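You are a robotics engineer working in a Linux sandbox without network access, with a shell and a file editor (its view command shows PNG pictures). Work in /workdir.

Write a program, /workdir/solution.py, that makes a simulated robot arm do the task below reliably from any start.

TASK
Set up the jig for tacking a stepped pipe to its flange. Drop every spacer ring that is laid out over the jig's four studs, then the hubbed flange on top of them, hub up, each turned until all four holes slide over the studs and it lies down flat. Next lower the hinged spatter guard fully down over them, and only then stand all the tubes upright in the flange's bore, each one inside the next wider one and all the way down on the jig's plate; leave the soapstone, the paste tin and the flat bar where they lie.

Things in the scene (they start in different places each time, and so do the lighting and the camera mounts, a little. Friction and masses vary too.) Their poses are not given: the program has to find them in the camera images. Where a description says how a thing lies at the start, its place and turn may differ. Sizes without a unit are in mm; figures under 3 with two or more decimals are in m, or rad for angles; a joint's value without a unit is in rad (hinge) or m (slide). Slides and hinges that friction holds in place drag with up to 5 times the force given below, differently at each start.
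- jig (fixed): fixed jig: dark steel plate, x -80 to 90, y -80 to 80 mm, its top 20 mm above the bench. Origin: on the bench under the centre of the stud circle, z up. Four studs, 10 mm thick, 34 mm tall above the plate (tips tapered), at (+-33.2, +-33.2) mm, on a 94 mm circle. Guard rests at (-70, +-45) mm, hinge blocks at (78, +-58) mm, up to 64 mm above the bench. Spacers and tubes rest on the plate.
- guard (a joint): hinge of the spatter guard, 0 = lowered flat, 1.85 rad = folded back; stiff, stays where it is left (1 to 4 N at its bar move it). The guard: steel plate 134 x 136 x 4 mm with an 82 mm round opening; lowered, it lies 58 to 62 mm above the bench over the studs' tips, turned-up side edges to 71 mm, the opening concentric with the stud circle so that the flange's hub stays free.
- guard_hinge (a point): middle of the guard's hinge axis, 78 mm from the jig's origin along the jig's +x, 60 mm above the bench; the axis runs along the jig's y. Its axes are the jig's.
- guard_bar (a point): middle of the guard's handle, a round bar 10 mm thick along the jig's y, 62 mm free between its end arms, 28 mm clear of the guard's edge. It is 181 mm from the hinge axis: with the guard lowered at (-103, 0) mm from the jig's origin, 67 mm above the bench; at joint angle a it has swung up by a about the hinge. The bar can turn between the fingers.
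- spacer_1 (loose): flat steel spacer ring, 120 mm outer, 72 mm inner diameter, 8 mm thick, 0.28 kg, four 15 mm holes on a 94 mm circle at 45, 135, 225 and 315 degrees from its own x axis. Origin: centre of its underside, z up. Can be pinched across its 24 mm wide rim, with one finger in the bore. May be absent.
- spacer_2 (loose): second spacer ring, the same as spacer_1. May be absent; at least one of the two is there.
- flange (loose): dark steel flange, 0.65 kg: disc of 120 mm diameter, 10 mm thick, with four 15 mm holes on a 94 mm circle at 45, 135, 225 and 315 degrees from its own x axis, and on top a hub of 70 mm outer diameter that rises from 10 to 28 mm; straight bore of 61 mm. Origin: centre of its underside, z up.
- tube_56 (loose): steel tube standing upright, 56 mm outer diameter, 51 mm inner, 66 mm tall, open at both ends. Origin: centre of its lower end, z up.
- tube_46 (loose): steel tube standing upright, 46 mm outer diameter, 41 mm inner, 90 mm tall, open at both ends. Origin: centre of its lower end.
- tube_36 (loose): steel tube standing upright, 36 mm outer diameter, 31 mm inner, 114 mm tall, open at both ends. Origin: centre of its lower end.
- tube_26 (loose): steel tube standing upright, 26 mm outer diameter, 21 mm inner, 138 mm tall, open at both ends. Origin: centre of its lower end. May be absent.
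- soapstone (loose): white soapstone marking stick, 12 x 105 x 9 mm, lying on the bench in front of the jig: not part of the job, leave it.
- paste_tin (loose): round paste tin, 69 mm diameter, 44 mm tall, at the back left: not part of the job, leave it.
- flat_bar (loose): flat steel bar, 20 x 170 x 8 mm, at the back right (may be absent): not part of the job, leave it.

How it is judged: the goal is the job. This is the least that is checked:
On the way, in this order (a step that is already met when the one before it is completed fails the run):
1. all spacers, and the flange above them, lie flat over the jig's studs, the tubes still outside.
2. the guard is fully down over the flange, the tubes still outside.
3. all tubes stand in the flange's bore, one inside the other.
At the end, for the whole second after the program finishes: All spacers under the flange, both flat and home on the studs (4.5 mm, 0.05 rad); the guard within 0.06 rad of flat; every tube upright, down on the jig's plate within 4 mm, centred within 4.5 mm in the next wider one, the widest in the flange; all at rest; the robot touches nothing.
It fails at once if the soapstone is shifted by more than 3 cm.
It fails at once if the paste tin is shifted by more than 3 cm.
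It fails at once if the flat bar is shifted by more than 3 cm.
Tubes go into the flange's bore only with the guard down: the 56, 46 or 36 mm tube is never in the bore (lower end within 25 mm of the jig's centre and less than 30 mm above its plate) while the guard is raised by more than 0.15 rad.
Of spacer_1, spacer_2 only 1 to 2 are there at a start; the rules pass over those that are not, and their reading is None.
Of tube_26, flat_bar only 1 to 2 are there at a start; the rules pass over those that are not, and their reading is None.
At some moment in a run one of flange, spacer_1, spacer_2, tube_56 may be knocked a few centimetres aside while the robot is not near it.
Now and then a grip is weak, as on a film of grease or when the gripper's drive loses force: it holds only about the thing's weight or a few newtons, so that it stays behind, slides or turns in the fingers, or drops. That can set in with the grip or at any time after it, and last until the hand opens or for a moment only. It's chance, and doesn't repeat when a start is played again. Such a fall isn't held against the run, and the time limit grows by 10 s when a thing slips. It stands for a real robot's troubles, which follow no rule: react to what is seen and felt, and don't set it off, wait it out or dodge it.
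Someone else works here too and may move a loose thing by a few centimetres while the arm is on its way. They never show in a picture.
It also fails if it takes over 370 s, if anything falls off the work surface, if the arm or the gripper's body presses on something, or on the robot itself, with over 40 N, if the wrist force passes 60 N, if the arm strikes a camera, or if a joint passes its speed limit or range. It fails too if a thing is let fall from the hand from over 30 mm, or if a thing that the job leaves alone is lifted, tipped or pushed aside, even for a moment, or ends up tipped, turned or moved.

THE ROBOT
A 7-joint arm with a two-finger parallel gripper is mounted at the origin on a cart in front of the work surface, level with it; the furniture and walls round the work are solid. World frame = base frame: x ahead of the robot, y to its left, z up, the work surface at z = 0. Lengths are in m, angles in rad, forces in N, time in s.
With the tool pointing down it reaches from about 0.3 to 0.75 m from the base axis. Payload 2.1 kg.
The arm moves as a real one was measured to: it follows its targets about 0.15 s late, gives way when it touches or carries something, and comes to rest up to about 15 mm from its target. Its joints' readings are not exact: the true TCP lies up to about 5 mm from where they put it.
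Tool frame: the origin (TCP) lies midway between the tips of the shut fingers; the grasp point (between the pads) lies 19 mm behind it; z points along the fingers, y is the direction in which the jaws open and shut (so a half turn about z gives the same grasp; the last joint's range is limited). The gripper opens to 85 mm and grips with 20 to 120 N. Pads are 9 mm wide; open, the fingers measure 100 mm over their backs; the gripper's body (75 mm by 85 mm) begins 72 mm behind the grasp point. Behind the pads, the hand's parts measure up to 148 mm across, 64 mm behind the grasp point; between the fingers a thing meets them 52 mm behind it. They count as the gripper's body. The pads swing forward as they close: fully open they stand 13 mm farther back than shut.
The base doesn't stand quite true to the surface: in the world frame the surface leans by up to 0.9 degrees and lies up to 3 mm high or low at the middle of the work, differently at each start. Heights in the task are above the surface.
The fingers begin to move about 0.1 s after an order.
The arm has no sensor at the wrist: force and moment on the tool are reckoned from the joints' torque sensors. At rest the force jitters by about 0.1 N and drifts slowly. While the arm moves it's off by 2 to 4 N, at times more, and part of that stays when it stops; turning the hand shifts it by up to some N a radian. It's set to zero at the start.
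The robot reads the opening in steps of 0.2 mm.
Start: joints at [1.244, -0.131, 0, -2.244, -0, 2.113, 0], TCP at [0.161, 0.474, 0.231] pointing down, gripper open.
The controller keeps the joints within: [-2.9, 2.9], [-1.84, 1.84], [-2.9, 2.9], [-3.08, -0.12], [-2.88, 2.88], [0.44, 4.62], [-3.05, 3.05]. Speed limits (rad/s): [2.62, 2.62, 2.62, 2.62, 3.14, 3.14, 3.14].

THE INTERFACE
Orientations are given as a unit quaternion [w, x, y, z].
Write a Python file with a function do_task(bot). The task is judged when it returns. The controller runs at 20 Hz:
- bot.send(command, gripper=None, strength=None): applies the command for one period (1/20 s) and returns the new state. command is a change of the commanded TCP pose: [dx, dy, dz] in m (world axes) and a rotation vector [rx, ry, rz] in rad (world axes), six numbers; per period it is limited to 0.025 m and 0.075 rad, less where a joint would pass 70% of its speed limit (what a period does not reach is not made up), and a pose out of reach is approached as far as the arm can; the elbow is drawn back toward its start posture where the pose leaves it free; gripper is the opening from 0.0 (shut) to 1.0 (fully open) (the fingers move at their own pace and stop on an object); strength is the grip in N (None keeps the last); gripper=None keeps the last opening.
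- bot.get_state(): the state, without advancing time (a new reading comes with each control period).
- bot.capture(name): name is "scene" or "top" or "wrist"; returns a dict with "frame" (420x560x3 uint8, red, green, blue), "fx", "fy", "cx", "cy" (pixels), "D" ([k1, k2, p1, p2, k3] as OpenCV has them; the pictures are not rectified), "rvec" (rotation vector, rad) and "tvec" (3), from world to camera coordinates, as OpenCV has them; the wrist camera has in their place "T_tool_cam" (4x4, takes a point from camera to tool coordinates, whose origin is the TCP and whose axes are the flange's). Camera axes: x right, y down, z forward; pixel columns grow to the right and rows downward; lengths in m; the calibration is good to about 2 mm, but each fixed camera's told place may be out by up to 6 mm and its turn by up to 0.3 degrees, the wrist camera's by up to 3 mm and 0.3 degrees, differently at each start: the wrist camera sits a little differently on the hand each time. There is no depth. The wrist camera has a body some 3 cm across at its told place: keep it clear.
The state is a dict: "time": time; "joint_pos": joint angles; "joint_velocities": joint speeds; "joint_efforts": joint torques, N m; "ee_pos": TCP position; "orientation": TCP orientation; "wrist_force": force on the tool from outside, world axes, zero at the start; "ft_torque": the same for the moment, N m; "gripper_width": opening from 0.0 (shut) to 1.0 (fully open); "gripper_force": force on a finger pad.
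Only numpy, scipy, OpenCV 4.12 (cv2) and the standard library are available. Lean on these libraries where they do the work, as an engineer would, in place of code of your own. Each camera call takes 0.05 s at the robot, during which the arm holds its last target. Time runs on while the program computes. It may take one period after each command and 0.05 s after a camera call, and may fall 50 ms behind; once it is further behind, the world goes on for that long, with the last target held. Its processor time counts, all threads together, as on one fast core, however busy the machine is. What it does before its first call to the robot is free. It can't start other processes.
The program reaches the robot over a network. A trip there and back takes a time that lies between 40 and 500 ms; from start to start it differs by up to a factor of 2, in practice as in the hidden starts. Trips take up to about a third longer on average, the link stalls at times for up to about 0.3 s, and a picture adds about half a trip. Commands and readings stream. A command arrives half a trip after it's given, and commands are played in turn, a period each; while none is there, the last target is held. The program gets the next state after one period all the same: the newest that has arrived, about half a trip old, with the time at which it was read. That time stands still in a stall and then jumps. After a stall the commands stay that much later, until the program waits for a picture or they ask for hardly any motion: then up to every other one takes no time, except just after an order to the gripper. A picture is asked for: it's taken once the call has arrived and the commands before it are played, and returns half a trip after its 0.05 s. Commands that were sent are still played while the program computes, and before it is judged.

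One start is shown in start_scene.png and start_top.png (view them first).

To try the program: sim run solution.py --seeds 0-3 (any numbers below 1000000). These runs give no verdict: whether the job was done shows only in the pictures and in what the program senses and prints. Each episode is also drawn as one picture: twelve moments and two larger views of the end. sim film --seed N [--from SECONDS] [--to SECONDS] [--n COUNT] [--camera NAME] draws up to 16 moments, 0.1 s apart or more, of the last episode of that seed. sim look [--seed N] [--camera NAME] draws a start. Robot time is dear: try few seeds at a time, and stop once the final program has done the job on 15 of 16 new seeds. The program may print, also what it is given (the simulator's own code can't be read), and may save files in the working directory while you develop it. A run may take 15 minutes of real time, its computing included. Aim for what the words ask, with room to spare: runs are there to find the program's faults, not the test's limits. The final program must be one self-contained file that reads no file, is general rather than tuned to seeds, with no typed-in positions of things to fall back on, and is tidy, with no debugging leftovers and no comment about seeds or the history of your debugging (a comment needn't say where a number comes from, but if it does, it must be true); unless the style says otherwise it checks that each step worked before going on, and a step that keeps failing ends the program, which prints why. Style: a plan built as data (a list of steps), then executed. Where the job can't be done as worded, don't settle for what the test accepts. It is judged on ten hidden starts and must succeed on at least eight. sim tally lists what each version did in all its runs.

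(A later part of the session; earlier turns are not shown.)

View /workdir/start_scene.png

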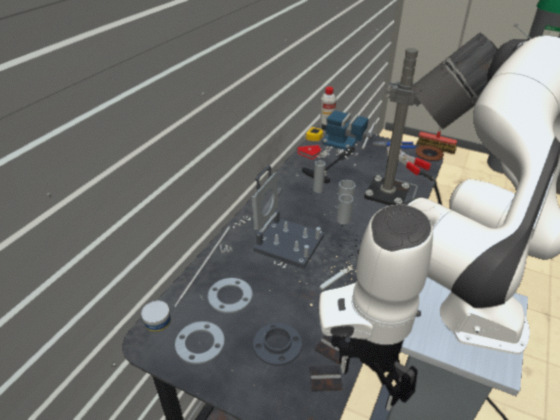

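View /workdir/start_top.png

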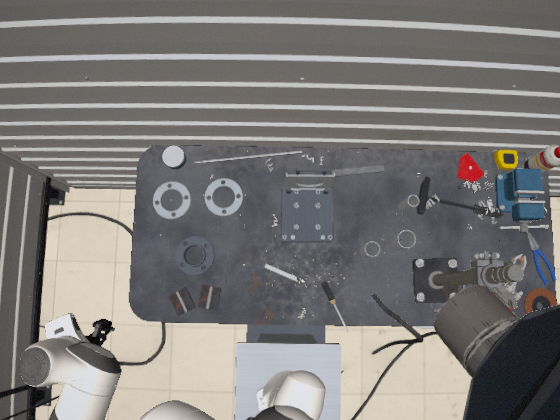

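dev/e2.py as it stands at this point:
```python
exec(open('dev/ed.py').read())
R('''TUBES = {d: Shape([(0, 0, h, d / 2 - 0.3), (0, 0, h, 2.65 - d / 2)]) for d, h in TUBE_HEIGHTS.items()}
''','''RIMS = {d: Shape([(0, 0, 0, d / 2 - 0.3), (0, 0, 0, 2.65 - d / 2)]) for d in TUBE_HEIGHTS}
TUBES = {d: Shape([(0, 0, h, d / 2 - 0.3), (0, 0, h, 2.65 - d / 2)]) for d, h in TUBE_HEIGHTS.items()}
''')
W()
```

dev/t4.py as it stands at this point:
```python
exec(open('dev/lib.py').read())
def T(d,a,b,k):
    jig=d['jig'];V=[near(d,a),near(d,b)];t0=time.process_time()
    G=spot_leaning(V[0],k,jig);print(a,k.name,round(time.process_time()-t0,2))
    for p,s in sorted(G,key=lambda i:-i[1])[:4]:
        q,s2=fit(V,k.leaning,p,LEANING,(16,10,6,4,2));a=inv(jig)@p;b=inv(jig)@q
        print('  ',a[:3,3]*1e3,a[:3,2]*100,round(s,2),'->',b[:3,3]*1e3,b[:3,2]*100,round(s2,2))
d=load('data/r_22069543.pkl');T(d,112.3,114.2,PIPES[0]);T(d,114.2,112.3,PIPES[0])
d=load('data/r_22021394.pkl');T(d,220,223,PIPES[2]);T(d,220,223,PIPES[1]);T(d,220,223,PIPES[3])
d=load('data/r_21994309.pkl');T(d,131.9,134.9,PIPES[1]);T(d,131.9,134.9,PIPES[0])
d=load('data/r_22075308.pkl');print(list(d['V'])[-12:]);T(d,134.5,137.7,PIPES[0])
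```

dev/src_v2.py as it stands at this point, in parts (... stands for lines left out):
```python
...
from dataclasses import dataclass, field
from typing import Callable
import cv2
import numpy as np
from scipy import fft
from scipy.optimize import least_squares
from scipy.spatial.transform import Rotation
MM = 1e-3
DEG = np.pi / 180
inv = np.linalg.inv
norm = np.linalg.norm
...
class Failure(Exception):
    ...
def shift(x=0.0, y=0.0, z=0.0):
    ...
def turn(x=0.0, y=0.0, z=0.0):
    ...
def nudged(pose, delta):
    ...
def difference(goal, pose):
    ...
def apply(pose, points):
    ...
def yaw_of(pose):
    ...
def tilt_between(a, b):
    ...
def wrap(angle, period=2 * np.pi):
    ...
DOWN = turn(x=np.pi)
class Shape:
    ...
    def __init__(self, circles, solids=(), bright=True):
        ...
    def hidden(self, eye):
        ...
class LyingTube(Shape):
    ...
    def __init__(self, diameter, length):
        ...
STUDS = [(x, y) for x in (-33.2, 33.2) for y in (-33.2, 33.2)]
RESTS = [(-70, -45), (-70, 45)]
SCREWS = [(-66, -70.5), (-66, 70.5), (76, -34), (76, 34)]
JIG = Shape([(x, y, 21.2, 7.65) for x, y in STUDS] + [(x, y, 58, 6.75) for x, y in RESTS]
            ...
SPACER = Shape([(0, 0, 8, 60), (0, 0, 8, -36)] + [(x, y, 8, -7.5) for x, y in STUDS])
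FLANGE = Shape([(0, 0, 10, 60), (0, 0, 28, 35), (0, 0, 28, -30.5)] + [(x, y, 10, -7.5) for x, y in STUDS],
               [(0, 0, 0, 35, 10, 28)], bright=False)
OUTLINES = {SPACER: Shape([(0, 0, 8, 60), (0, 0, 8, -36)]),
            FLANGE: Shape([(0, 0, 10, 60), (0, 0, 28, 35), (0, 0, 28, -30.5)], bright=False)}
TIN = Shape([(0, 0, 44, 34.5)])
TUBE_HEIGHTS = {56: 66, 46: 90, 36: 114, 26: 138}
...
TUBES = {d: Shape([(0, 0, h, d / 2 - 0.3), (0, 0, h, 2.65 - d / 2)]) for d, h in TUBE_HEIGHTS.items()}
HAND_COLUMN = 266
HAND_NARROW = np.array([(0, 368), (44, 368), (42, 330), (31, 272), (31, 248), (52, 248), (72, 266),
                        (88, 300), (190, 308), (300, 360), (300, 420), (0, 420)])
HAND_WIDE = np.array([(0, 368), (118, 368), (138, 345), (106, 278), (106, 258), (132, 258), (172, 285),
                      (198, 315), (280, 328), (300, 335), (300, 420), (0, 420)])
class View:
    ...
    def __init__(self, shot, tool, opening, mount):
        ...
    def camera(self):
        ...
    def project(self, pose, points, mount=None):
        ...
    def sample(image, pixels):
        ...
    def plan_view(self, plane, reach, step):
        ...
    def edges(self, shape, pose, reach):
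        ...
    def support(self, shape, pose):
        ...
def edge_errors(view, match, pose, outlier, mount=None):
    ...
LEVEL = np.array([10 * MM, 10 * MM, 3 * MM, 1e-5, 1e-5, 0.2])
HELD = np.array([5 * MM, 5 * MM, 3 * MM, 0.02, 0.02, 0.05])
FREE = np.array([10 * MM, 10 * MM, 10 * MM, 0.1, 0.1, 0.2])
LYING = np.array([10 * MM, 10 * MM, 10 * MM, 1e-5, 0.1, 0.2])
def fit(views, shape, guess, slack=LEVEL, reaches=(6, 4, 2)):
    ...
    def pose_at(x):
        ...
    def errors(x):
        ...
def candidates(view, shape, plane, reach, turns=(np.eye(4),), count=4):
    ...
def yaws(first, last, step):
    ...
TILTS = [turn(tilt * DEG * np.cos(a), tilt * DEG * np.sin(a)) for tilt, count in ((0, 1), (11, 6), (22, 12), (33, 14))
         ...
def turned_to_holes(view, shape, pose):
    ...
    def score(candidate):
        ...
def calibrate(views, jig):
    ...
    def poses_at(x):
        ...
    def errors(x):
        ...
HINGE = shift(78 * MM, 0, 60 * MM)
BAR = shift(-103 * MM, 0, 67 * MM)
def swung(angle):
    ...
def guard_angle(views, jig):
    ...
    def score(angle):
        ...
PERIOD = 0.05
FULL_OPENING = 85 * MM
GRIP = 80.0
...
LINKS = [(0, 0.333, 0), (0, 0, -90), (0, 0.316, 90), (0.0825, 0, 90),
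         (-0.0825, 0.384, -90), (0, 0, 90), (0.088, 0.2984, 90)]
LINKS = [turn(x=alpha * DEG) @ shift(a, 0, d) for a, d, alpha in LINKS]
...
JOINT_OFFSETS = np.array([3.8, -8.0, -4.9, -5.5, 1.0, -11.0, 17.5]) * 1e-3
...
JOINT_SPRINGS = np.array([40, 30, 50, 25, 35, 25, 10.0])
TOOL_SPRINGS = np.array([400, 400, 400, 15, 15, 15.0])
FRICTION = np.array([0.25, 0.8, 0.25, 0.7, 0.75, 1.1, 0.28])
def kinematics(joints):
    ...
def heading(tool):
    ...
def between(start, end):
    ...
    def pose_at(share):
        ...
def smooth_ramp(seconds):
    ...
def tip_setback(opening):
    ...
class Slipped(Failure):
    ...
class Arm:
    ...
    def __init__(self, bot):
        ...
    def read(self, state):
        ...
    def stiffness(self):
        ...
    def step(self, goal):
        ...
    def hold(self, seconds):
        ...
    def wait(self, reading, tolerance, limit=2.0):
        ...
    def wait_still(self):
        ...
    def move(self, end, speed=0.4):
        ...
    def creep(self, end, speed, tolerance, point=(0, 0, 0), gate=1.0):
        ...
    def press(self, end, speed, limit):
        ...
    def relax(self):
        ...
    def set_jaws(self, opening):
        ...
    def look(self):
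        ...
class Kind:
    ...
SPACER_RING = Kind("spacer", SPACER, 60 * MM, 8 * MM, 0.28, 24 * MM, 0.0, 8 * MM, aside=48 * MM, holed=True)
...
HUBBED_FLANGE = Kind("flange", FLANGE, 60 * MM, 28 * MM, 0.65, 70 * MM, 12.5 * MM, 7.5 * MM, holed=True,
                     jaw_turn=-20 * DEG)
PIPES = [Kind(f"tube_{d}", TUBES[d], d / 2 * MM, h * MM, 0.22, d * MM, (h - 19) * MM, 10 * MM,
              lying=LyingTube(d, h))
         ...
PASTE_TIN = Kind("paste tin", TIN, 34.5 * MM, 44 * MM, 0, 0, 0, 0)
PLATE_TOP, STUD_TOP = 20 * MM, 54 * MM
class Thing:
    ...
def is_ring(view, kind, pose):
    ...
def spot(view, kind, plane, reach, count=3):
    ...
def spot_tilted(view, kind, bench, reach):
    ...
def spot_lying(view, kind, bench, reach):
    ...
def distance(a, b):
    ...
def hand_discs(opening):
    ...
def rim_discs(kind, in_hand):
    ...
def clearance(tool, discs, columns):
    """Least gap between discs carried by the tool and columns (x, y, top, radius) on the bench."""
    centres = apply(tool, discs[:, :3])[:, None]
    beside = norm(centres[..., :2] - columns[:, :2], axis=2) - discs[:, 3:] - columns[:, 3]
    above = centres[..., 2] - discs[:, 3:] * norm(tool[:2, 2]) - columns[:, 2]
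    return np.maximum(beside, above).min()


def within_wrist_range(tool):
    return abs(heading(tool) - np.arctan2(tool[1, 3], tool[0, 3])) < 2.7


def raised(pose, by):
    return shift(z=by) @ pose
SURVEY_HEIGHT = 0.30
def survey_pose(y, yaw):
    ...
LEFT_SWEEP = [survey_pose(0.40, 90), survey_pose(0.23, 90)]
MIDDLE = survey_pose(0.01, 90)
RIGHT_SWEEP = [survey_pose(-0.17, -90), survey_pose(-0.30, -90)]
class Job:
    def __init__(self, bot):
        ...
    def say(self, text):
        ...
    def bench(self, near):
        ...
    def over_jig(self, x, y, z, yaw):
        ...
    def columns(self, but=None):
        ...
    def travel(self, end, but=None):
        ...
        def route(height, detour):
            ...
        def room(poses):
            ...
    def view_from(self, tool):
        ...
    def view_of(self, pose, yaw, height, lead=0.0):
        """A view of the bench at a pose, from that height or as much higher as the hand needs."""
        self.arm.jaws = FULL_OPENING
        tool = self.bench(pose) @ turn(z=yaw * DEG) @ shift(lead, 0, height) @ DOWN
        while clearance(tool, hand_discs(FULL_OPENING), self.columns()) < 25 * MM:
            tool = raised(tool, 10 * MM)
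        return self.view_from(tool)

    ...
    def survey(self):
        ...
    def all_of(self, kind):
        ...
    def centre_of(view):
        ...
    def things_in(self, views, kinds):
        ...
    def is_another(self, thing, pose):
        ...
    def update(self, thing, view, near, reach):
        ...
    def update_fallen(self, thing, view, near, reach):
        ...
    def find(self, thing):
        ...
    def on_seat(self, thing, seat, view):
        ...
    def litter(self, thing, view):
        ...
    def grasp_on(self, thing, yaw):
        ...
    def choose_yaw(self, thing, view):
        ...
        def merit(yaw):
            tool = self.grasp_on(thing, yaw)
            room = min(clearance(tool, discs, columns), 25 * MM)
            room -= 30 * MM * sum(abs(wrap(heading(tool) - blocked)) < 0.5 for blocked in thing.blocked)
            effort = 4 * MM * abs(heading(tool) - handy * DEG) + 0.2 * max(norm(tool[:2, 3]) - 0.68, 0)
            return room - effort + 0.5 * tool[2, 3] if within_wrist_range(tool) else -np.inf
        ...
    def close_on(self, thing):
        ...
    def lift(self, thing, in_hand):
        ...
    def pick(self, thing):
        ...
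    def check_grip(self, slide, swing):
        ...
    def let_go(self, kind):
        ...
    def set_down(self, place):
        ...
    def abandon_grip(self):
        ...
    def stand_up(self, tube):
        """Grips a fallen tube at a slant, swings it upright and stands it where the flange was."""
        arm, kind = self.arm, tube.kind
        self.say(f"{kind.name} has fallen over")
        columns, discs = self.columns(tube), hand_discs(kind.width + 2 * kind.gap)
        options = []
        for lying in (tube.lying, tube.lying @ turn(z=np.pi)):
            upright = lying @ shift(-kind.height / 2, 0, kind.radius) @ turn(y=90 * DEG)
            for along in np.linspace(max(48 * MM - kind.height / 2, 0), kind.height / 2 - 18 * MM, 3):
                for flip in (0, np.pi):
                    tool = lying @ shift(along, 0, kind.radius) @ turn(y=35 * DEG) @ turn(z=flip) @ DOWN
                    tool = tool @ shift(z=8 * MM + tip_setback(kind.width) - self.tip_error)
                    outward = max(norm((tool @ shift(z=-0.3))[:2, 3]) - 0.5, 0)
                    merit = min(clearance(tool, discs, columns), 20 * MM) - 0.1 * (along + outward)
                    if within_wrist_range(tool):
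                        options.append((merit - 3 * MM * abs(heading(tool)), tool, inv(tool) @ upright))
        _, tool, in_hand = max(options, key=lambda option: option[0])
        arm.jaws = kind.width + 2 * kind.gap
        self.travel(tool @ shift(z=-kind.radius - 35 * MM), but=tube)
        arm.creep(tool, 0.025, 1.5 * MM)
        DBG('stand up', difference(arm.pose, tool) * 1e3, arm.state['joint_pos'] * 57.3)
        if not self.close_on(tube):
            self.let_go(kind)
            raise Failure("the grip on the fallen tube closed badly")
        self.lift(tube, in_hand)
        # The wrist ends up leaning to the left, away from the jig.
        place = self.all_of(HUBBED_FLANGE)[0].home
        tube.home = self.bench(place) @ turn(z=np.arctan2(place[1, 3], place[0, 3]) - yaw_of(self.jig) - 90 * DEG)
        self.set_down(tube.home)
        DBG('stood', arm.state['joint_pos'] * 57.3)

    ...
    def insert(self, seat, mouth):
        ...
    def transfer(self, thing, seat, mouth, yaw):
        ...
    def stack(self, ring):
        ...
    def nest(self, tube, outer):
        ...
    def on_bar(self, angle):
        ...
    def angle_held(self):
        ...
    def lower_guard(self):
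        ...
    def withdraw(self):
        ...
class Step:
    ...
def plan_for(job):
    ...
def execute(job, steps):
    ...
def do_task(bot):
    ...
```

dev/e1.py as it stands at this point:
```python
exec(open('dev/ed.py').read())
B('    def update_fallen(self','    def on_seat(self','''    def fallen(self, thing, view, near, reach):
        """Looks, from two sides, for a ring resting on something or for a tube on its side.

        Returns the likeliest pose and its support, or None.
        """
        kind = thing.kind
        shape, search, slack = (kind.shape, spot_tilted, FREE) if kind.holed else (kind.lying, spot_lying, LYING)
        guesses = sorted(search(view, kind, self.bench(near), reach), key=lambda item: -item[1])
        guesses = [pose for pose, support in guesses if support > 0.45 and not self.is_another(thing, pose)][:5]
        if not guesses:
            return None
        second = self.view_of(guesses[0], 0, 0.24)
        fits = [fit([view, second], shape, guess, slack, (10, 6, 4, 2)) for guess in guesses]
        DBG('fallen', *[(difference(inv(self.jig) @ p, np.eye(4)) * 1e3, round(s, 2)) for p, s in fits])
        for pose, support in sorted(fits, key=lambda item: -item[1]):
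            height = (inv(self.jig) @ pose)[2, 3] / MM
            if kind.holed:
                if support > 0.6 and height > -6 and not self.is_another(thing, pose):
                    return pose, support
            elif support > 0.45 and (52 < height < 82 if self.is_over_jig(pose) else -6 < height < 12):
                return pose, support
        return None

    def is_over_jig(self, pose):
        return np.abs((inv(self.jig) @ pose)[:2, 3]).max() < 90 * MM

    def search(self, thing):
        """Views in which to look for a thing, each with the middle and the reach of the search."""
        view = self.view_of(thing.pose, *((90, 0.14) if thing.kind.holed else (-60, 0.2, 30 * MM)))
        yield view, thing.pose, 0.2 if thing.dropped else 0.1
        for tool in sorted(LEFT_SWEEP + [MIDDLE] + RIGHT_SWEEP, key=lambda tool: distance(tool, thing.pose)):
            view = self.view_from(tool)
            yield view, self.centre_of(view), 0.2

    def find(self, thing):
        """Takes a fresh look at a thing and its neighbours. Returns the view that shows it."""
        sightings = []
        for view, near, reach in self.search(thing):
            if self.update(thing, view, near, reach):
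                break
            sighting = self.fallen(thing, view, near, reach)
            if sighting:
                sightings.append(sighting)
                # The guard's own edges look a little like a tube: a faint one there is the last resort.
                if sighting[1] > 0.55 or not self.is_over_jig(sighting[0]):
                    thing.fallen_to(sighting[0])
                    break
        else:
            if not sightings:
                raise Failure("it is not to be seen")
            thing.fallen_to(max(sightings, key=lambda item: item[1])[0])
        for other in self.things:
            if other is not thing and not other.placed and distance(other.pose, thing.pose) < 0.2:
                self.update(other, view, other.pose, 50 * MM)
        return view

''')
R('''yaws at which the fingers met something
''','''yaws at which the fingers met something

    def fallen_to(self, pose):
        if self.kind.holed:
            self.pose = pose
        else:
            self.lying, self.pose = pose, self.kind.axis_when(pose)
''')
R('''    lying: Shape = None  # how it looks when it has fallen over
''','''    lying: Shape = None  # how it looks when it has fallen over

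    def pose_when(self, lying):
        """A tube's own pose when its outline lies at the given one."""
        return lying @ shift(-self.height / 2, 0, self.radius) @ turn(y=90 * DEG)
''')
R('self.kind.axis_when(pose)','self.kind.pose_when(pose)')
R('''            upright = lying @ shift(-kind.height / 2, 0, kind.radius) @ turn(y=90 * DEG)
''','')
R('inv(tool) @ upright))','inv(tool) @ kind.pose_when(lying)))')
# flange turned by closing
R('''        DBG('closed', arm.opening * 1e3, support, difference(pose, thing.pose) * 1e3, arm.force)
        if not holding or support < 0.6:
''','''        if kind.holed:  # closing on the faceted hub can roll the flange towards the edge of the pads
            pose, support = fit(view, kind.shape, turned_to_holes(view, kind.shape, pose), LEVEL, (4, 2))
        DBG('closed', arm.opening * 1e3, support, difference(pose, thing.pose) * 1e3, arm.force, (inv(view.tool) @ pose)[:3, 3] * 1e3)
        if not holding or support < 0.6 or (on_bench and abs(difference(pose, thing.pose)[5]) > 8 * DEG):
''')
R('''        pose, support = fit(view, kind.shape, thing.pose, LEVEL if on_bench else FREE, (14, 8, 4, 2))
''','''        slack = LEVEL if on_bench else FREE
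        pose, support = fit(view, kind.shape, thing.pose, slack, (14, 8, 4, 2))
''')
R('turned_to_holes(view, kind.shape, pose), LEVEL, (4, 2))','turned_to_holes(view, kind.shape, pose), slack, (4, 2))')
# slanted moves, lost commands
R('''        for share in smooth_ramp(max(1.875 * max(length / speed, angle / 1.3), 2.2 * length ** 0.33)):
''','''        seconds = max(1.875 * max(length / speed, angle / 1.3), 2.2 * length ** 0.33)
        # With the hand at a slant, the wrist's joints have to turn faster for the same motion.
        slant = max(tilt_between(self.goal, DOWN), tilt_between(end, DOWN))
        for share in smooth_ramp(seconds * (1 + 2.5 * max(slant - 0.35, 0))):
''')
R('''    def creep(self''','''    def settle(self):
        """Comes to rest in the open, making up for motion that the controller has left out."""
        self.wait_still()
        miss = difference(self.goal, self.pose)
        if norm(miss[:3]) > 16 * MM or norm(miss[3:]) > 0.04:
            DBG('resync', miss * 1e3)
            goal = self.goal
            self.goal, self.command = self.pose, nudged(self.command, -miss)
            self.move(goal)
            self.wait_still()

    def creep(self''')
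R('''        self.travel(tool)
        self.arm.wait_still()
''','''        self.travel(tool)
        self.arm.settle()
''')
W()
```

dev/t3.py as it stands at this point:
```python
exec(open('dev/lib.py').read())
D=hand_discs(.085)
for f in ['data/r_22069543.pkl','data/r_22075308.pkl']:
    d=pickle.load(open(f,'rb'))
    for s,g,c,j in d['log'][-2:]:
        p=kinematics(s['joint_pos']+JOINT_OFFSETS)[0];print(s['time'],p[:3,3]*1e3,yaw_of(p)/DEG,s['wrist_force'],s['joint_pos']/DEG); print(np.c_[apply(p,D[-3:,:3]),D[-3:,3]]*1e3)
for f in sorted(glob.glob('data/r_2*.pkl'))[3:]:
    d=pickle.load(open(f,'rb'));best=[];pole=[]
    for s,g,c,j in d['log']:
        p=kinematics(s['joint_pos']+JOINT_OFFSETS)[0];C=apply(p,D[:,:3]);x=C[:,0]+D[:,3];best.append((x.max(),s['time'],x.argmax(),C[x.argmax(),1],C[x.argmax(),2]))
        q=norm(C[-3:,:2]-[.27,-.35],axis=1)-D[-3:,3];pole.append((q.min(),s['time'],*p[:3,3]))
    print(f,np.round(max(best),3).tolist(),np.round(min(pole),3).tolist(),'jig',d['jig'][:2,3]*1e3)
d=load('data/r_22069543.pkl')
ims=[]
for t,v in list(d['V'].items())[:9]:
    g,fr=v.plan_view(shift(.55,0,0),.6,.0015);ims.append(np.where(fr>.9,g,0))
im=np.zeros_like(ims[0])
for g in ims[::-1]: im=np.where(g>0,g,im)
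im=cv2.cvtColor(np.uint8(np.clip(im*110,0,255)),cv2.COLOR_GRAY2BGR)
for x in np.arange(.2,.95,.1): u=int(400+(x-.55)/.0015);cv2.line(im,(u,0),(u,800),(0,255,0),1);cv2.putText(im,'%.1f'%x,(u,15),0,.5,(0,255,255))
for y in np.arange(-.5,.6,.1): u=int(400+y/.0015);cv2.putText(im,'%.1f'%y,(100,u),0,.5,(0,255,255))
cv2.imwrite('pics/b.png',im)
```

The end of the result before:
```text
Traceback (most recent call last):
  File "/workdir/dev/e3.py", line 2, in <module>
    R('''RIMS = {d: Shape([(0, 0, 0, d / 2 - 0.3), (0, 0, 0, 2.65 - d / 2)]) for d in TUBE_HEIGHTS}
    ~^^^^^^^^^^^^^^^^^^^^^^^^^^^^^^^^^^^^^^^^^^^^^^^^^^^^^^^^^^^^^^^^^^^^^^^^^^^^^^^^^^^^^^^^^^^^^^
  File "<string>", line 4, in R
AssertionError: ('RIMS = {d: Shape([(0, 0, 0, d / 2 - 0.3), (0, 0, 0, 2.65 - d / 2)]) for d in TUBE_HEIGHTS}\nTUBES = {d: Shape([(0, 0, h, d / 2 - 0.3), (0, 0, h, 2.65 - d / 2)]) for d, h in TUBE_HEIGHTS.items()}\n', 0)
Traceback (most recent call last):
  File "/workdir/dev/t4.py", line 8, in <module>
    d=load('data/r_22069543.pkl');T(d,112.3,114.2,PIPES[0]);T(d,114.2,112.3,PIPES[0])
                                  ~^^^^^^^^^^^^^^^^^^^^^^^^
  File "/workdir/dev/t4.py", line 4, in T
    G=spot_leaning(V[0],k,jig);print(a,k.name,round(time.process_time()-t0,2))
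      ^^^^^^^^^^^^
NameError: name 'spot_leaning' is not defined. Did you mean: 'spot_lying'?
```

```bash
cd /workdir && python3 dev/e2.py && python3 dev/e3.py && python3 dev/t4.py
```

```text
112.3 tube_56 0.99
   [  3.   23.2 136.5] [-0.3 42.1 90.7] 1.09 -> [  3.   23.7 138. ] [ 2.2 46.4 88.6] 0.12
   [  6.5   1.3 103.5] [ 45.3 -18.   87.3] 0.78 -> [  7.   11.7 126.8] [ 49.7 -10.2  86.2] 0.39
   [  4.1  20.5 129.4] [-23.7  18.2  95.4] 0.73 -> [  3.3  20.2 136. ] [-12.2  13.8  98.3] 0.1
   [ 8.7 -6.7 68.7] [32.9 -7.6 94.1] 0.69 -> [  6.9   0.5 101.5] [ 45.2 -18.1  87.4] 0.51
114.2 tube_56 0.76
   [  8.4  10.5 127. ] [27.9  5.9 95.8] 0.64 -> [  7.4  13.  131. ] [43.9 -3.6 89.8] 0.38
   [ 7.6 -3.4 72.9] [-24.2  28.6  92.7] 0.51 -> [ 7.6 -3.8 80.6] [-15.7  22.   96.3] 0.56
   [  8.3   0.5 115.7] [ 11.  -46.8  87.7] 0.49 -> [  7.6   4.6 123.5] [ 24.2 -46.1  85.4] 0.32
   [ 6.8 -0.5 94.1] [ 7.3 42.  90.5] 0.49 -> [ 5.   2.1 95.6] [ 4.3 47.4 88. ] 0.29
220 tube_36 0.66
   [  0.7   6.4 169.8] [-0.7 23.4 97.2] 1.6 -> [ -0.4  11.  189.2] [-4.4  7.8 99.6] 0.26
   [  1.6   2.1 143. ] [-1.8  7.  99.7] 1.29 -> [ -2.   -1.4 129.4] [-11.7   1.8  99.3] 0.62
   [  1.6   2.3 143.3] [-5.3 23.3 97.1] 1.29 -> [ -0.9  -1.5 132. ] [-11.5  26.3  95.8] 0.59
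   [  0.7   5.5 155.6] [-5.3 25.8 96.5] 1.26 -> [  1.4   0.8 136.5] [-2.7 25.8 96.6] 0.4
220 tube_46 0.7
   [  2.8  -3.1 109. ] [-1.7  4.2 99.9] 1.75 -> [  2.6  -2.7 110.2] [-9.5  6.4 99.3] 1.46
   [  2.7  -2.5 110. ] [-7.3 29.5 95.3] 1.5 -> [  2.8  -3.1 107.8] [ 8.3 16.3 98.3] 1.17
   [  0.4   6.1 145.5] [-2.1  2.8 99.9] 1.34 -> [  0.6   2.9 127.4] [-4.2  0.  99.9] 0.39
   [ 3.7 -6.9 92.9] [-1.   7.  99.8] 1.25 -> [  2.7  -2.9 109. ] [ 3.3  8.6 99.6] 1.13
220 tube_26 0.65
   [ -1.3  14.2 217.9] [-2.9  6.4 99.8] 1.25 -> [ -0.6  11.9 208.1] [-7.7  7.3 99.4] 0.16
   [ -1.3  14.7 219.2] [-6.1 23.8 96.9] 1.21 -> [ -1.1  12.4 216.5] [-9.9 23.  96.8] 0.23
   [-72.8 -17.8 108.7] [ 12.8 -83.9  52.9] 0.97 -> [-82.8 -29.2  76.6] [  0.  -97.7  21.5] 0.82
   [ -1.3  14.9 216.4] [-8.2 35.2 93.3] 0.78 -> [ -1.5  12.9 216.7] [-15.6  35.9  92. ] 0.22
131.9 tube_46 0.72
   [ -2.8   7.4 140.9] [-3.3  2.3 99.9] 1.8 -> [ -3.6   4.9 125.5] [ 9.6  8.6 99.2] 0.41
   [ -2.9   7.5 141. ] [-3.5  2.7 99.9] 1.8 -> [ -3.6   4.8 124.9] [ 5.4  8.5 99.5] 0.46
   [ -3.    7.8 140.6] [-8.8 20.5 97.5] 1.79 -> [ -4.    5.8 130.2] [-19.3  19.4  96.2] 0.29
   [ -3.    7.8 140.9] [-10.4  19.1  97.6] 1.79 -> [ -4.    5.8 130.6] [-19.1  19.4  96.2] 0.28
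131.9 tube_56 0.71
   [-0.8  0.4 86.4] [ -2.5   0.4 100. ] 1.78 -> [-1.1  0.7 86.4] [-17.4  11.3  97.8] 0.58
   [-0.8  0.4 86.4] [ -2.3   0.2 100. ] 1.78 -> [-1.2  0.8 87.7] [-20.1  11.2  97.3] 0.65
   [-0.9  0.8 85.9] [-9.2 20.7 97.4] 1.78 -> [-0.9  0.8 85.8] [-10.5  20.6  97.3] 0.43
   [-1.1  1.  87. ] [-14.4  22.7  96.3] 1.78 -> [-1.2  0.8 87. ] [-19.8  13.9  97. ] 0.34
[116.9, 120.2, 123.4, 125.0, 132.2, 134.1, 137.8, 141.2, 145.4, 148.6, 152.5, 155.5]
134.5 tube_56 0.7
   [ 1.3  5.2 97.9] [13.  10.4 98.6] 1.44 -> [  0.7   5.7 103.9] [36.6 10.  92.5] 0.48
   [ 0.8  5.  95.8] [-11.9  20.1  97.2] 1.34 -> [ 1.3  3.5 90.2] [-8.1 23.9 96.8] 0.38
   [ 1.2  4.2 95.5] [ 3.3 -0.2 99.9] 1.27 -> [ 1.   6.  88.7] [ -3.2 -30.8  95.1] 0.45
   [ 1.1  3.9 92.7] [-7.  27.6 95.9] 1.22 -> [ 1.1  4.2 93.4] [ 3.7 36.8 92.9] 0.26
```

```bash
cd /workdir && cp dev/src_v2.py dev/src.py && python3 dev/e1.py && cat > dev/e4.py <<'E'
exec(open('dev/ed.py').read())
R('''def within_wrist_range(tool):''','''# The room: the wall behind the bench, the extractor's hood and post (x, y, bottom, radius),
# and the corners of the area over which the open hand clears both, whichever way it is turned.
WALL_X = 0.775
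EXTRACTOR = np.array([(0.21, -0.39, 0.3, 0.095), (0.35, -0.46, 0.0, 0.03)])
OPEN_AREA = (0.39, -0.34), (0.66, 0.48)


def elbow_room(tool, discs):
    """Least gap between discs carried by the tool and the wall or the extractor."""
    centres, radii = apply(tool, discs[:, :3])[:, None], discs[:, 3:]
    beside = norm(centres[..., :2] - EXTRACTOR[:, :2], axis=2) - radii - EXTRACTOR[:, 3]
    below = EXTRACTOR[:, 2] - centres[..., 2] - radii
    return min(np.maximum(beside, below).min(), (WALL_X - centres[..., 0] - radii).min())


def within_wrist_range(tool):''')
R('''        while clearance(tool, hand_discs(FULL_OPENING)''','''        tool[:2, 3] = np.clip(tool[:2, 3], *OPEN_AREA)
        while clearance(tool, hand_discs(FULL_OPENING)''')
R("room = min(clearance(tool, discs, columns), 25 * MM)","room = min(clearance(tool, discs, columns), elbow_room(tool, discs), 25 * MM)")
R("merit = min(clearance(tool, discs, columns), 20 * MM) - 0.1 * (along + outward)\n                    if within_wrist_range(tool):",
  "merit = min(clearance(tool, discs, columns), 20 * MM) - 0.1 * (along + outward)\n                    if within_wrist_range(tool) and elbow_room(tool, discs) > 10 * MM:")
R('''        _, tool, in_hand = max(options''','''        if not options:
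            raise Failure("it lies where the hand has no room")
        _, tool, in_hand = max(options''')
R('''        guesses = [pose for pose, support in guesses if support > 0.45 and not self.is_another(thing, pose)][:5]
''','''        guesses = [pose for pose, support in guesses
                   if support > 0.45 and pose[0, 3] < WALL_X - kind.radius and not self.is_another(thing, pose)][:5]
''')
W()
E
python3 dev/e4.py; cat > dev/t3.py <<'E'
exec(open('dev/lib.py').read())
for f in sorted(glob.glob('data/r_2*.pkl'))[3:]:
    d=pickle.load(open(f,'rb'));best=[]
    for s,g,c,j in d['log']:
        p=kinematics(s['joint_pos']+JOINT_OFFSETS)[0];best.append((elbow_room(p,hand_discs(s['gripper_width']*.085)),s['time'],*p[:3,3],s['gripper_width']))
    print(f,np.round(min(best),3).tolist(),'jig',d['jig'][:2,3]*1e3,round(yaw_of(d['jig'])/DEG),' '.join('%s %d,%d'%(n[-2:],*p[:2,3]*1e3) for n,p in d['things'] if n=='paste tin'))
class J(Job):
    def __init__(s,x):s.jig=shift(x,0,0);s.tip_error=0
for x in (.56,.59,.6):
  for a in (1.7,1.77,1.85):
    j=J(x);t=j.on_bar(a);print(x,a,[round(elbow_room(q,hand_discs(.038))*1e3) for q in (t,t@shift(z=-.055))],t[:3,3]*1e3)
E
python3 dev/t3.py
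```

```text
data/r_21803009.pkl [0.046, 112.558, 0.459, -0.334, 0.197, 0.999] jig [563.9   8.8] -5 in 677,344
data/r_21803890.pkl [0.058, 96.983, 0.669, -0.014, 0.22, 0.066] jig [527.1  -7.7] -2 in 646,407
data/r_21845525.pkl [0.028, 81.042, 0.667, 0.276, 0.153, 0.999] jig [532.5 -63.5] -8 in 675,379
data/r_21847262.pkl [0.059, 111.775, 0.484, -0.349, 0.201, 0.999] jig [533.3   0.2] -6 in 695,399
data/r_21849163.pkl [0.071, 101.542, 0.656, 0.024, 0.225, 0.058] jig [528.9   9.1] 7 in 682,438
data/r_21859412.pkl [0.026, 207.217, 0.432, -0.353, 0.204, 0.999] jig [486.5   0.7] 7 in 688,431
data/r_21883260.pkl [0.169, 5.608, 0.527, 0.317, 0.301, 0.999] jig [483.5 -52.4] -11 
data/r_21900988.pkl [0.067, 28.308, 0.659, -0.001, 0.231, 0.247] jig [547.9  12. ] -7 in 668,392
data/r_21918424.pkl [0.108, 23.583, 0.518, -0.304, 0.3, 0.999] jig [484.  -52.8] -10 in 670,343
data/r_21994309.pkl [0.031, 187.217, 0.464, -0.373, 0.201, 0.999] jig [484.  -52.8] -10 in 669,343
data/r_22021394.pkl [0.077, 151.608, 0.646, -0.006, 0.226, 0.247] jig [545.3   4.1] -5 in 680,392
data/r_22069543.pkl [0.032, 116.458, 0.694, -0.013, 0.234, 0.999] jig [562.3 -51.5] 0 in 690,354
data/r_22075308.pkl [-0.031, 159.617, 0.344, -0.344, 0.255, 0.999] jig [487. -42.] -8 in 719,368
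data/r_22078698.pkl [0.022, 97.142, 0.704, -0.039, 0.227, 0.06] jig [588. -45.] 3 in 663,375
data/r_22081890.pkl [0.057, 58.267, 0.623, 0.274, 0.091, 0.47] jig [507.6  -6.1] -9 in 711,379
data/r_22084686.pkl [0.044, 159.467, 0.663, -0.33, 0.207, 0.999] jig [511.7 -32.7] 1 in 664,340
0.56 1.7 [52, 71] [673.3  -0.  224.4]
0.56 1.77 [41, 60] [685.9  -0.  222. ]
0.56 1.85 [28, 48] [700.   -0.  218.1]
0.59 1.7 [22, 41] [703.3  -0.  224.4]
0.59 1.77 [11, 30] [715.9  -0.  222. ]
0.59 1.85 [-2, 18] [730.   -0.  218.1]
0.6 1.7 [12, 31] [713.3  -0.  224.4]
0.6 1.77 [1, 20] [725.9  -0.  222. ]
0.6 1.85 [-12, 8] [740.   -0.  218.1]
```

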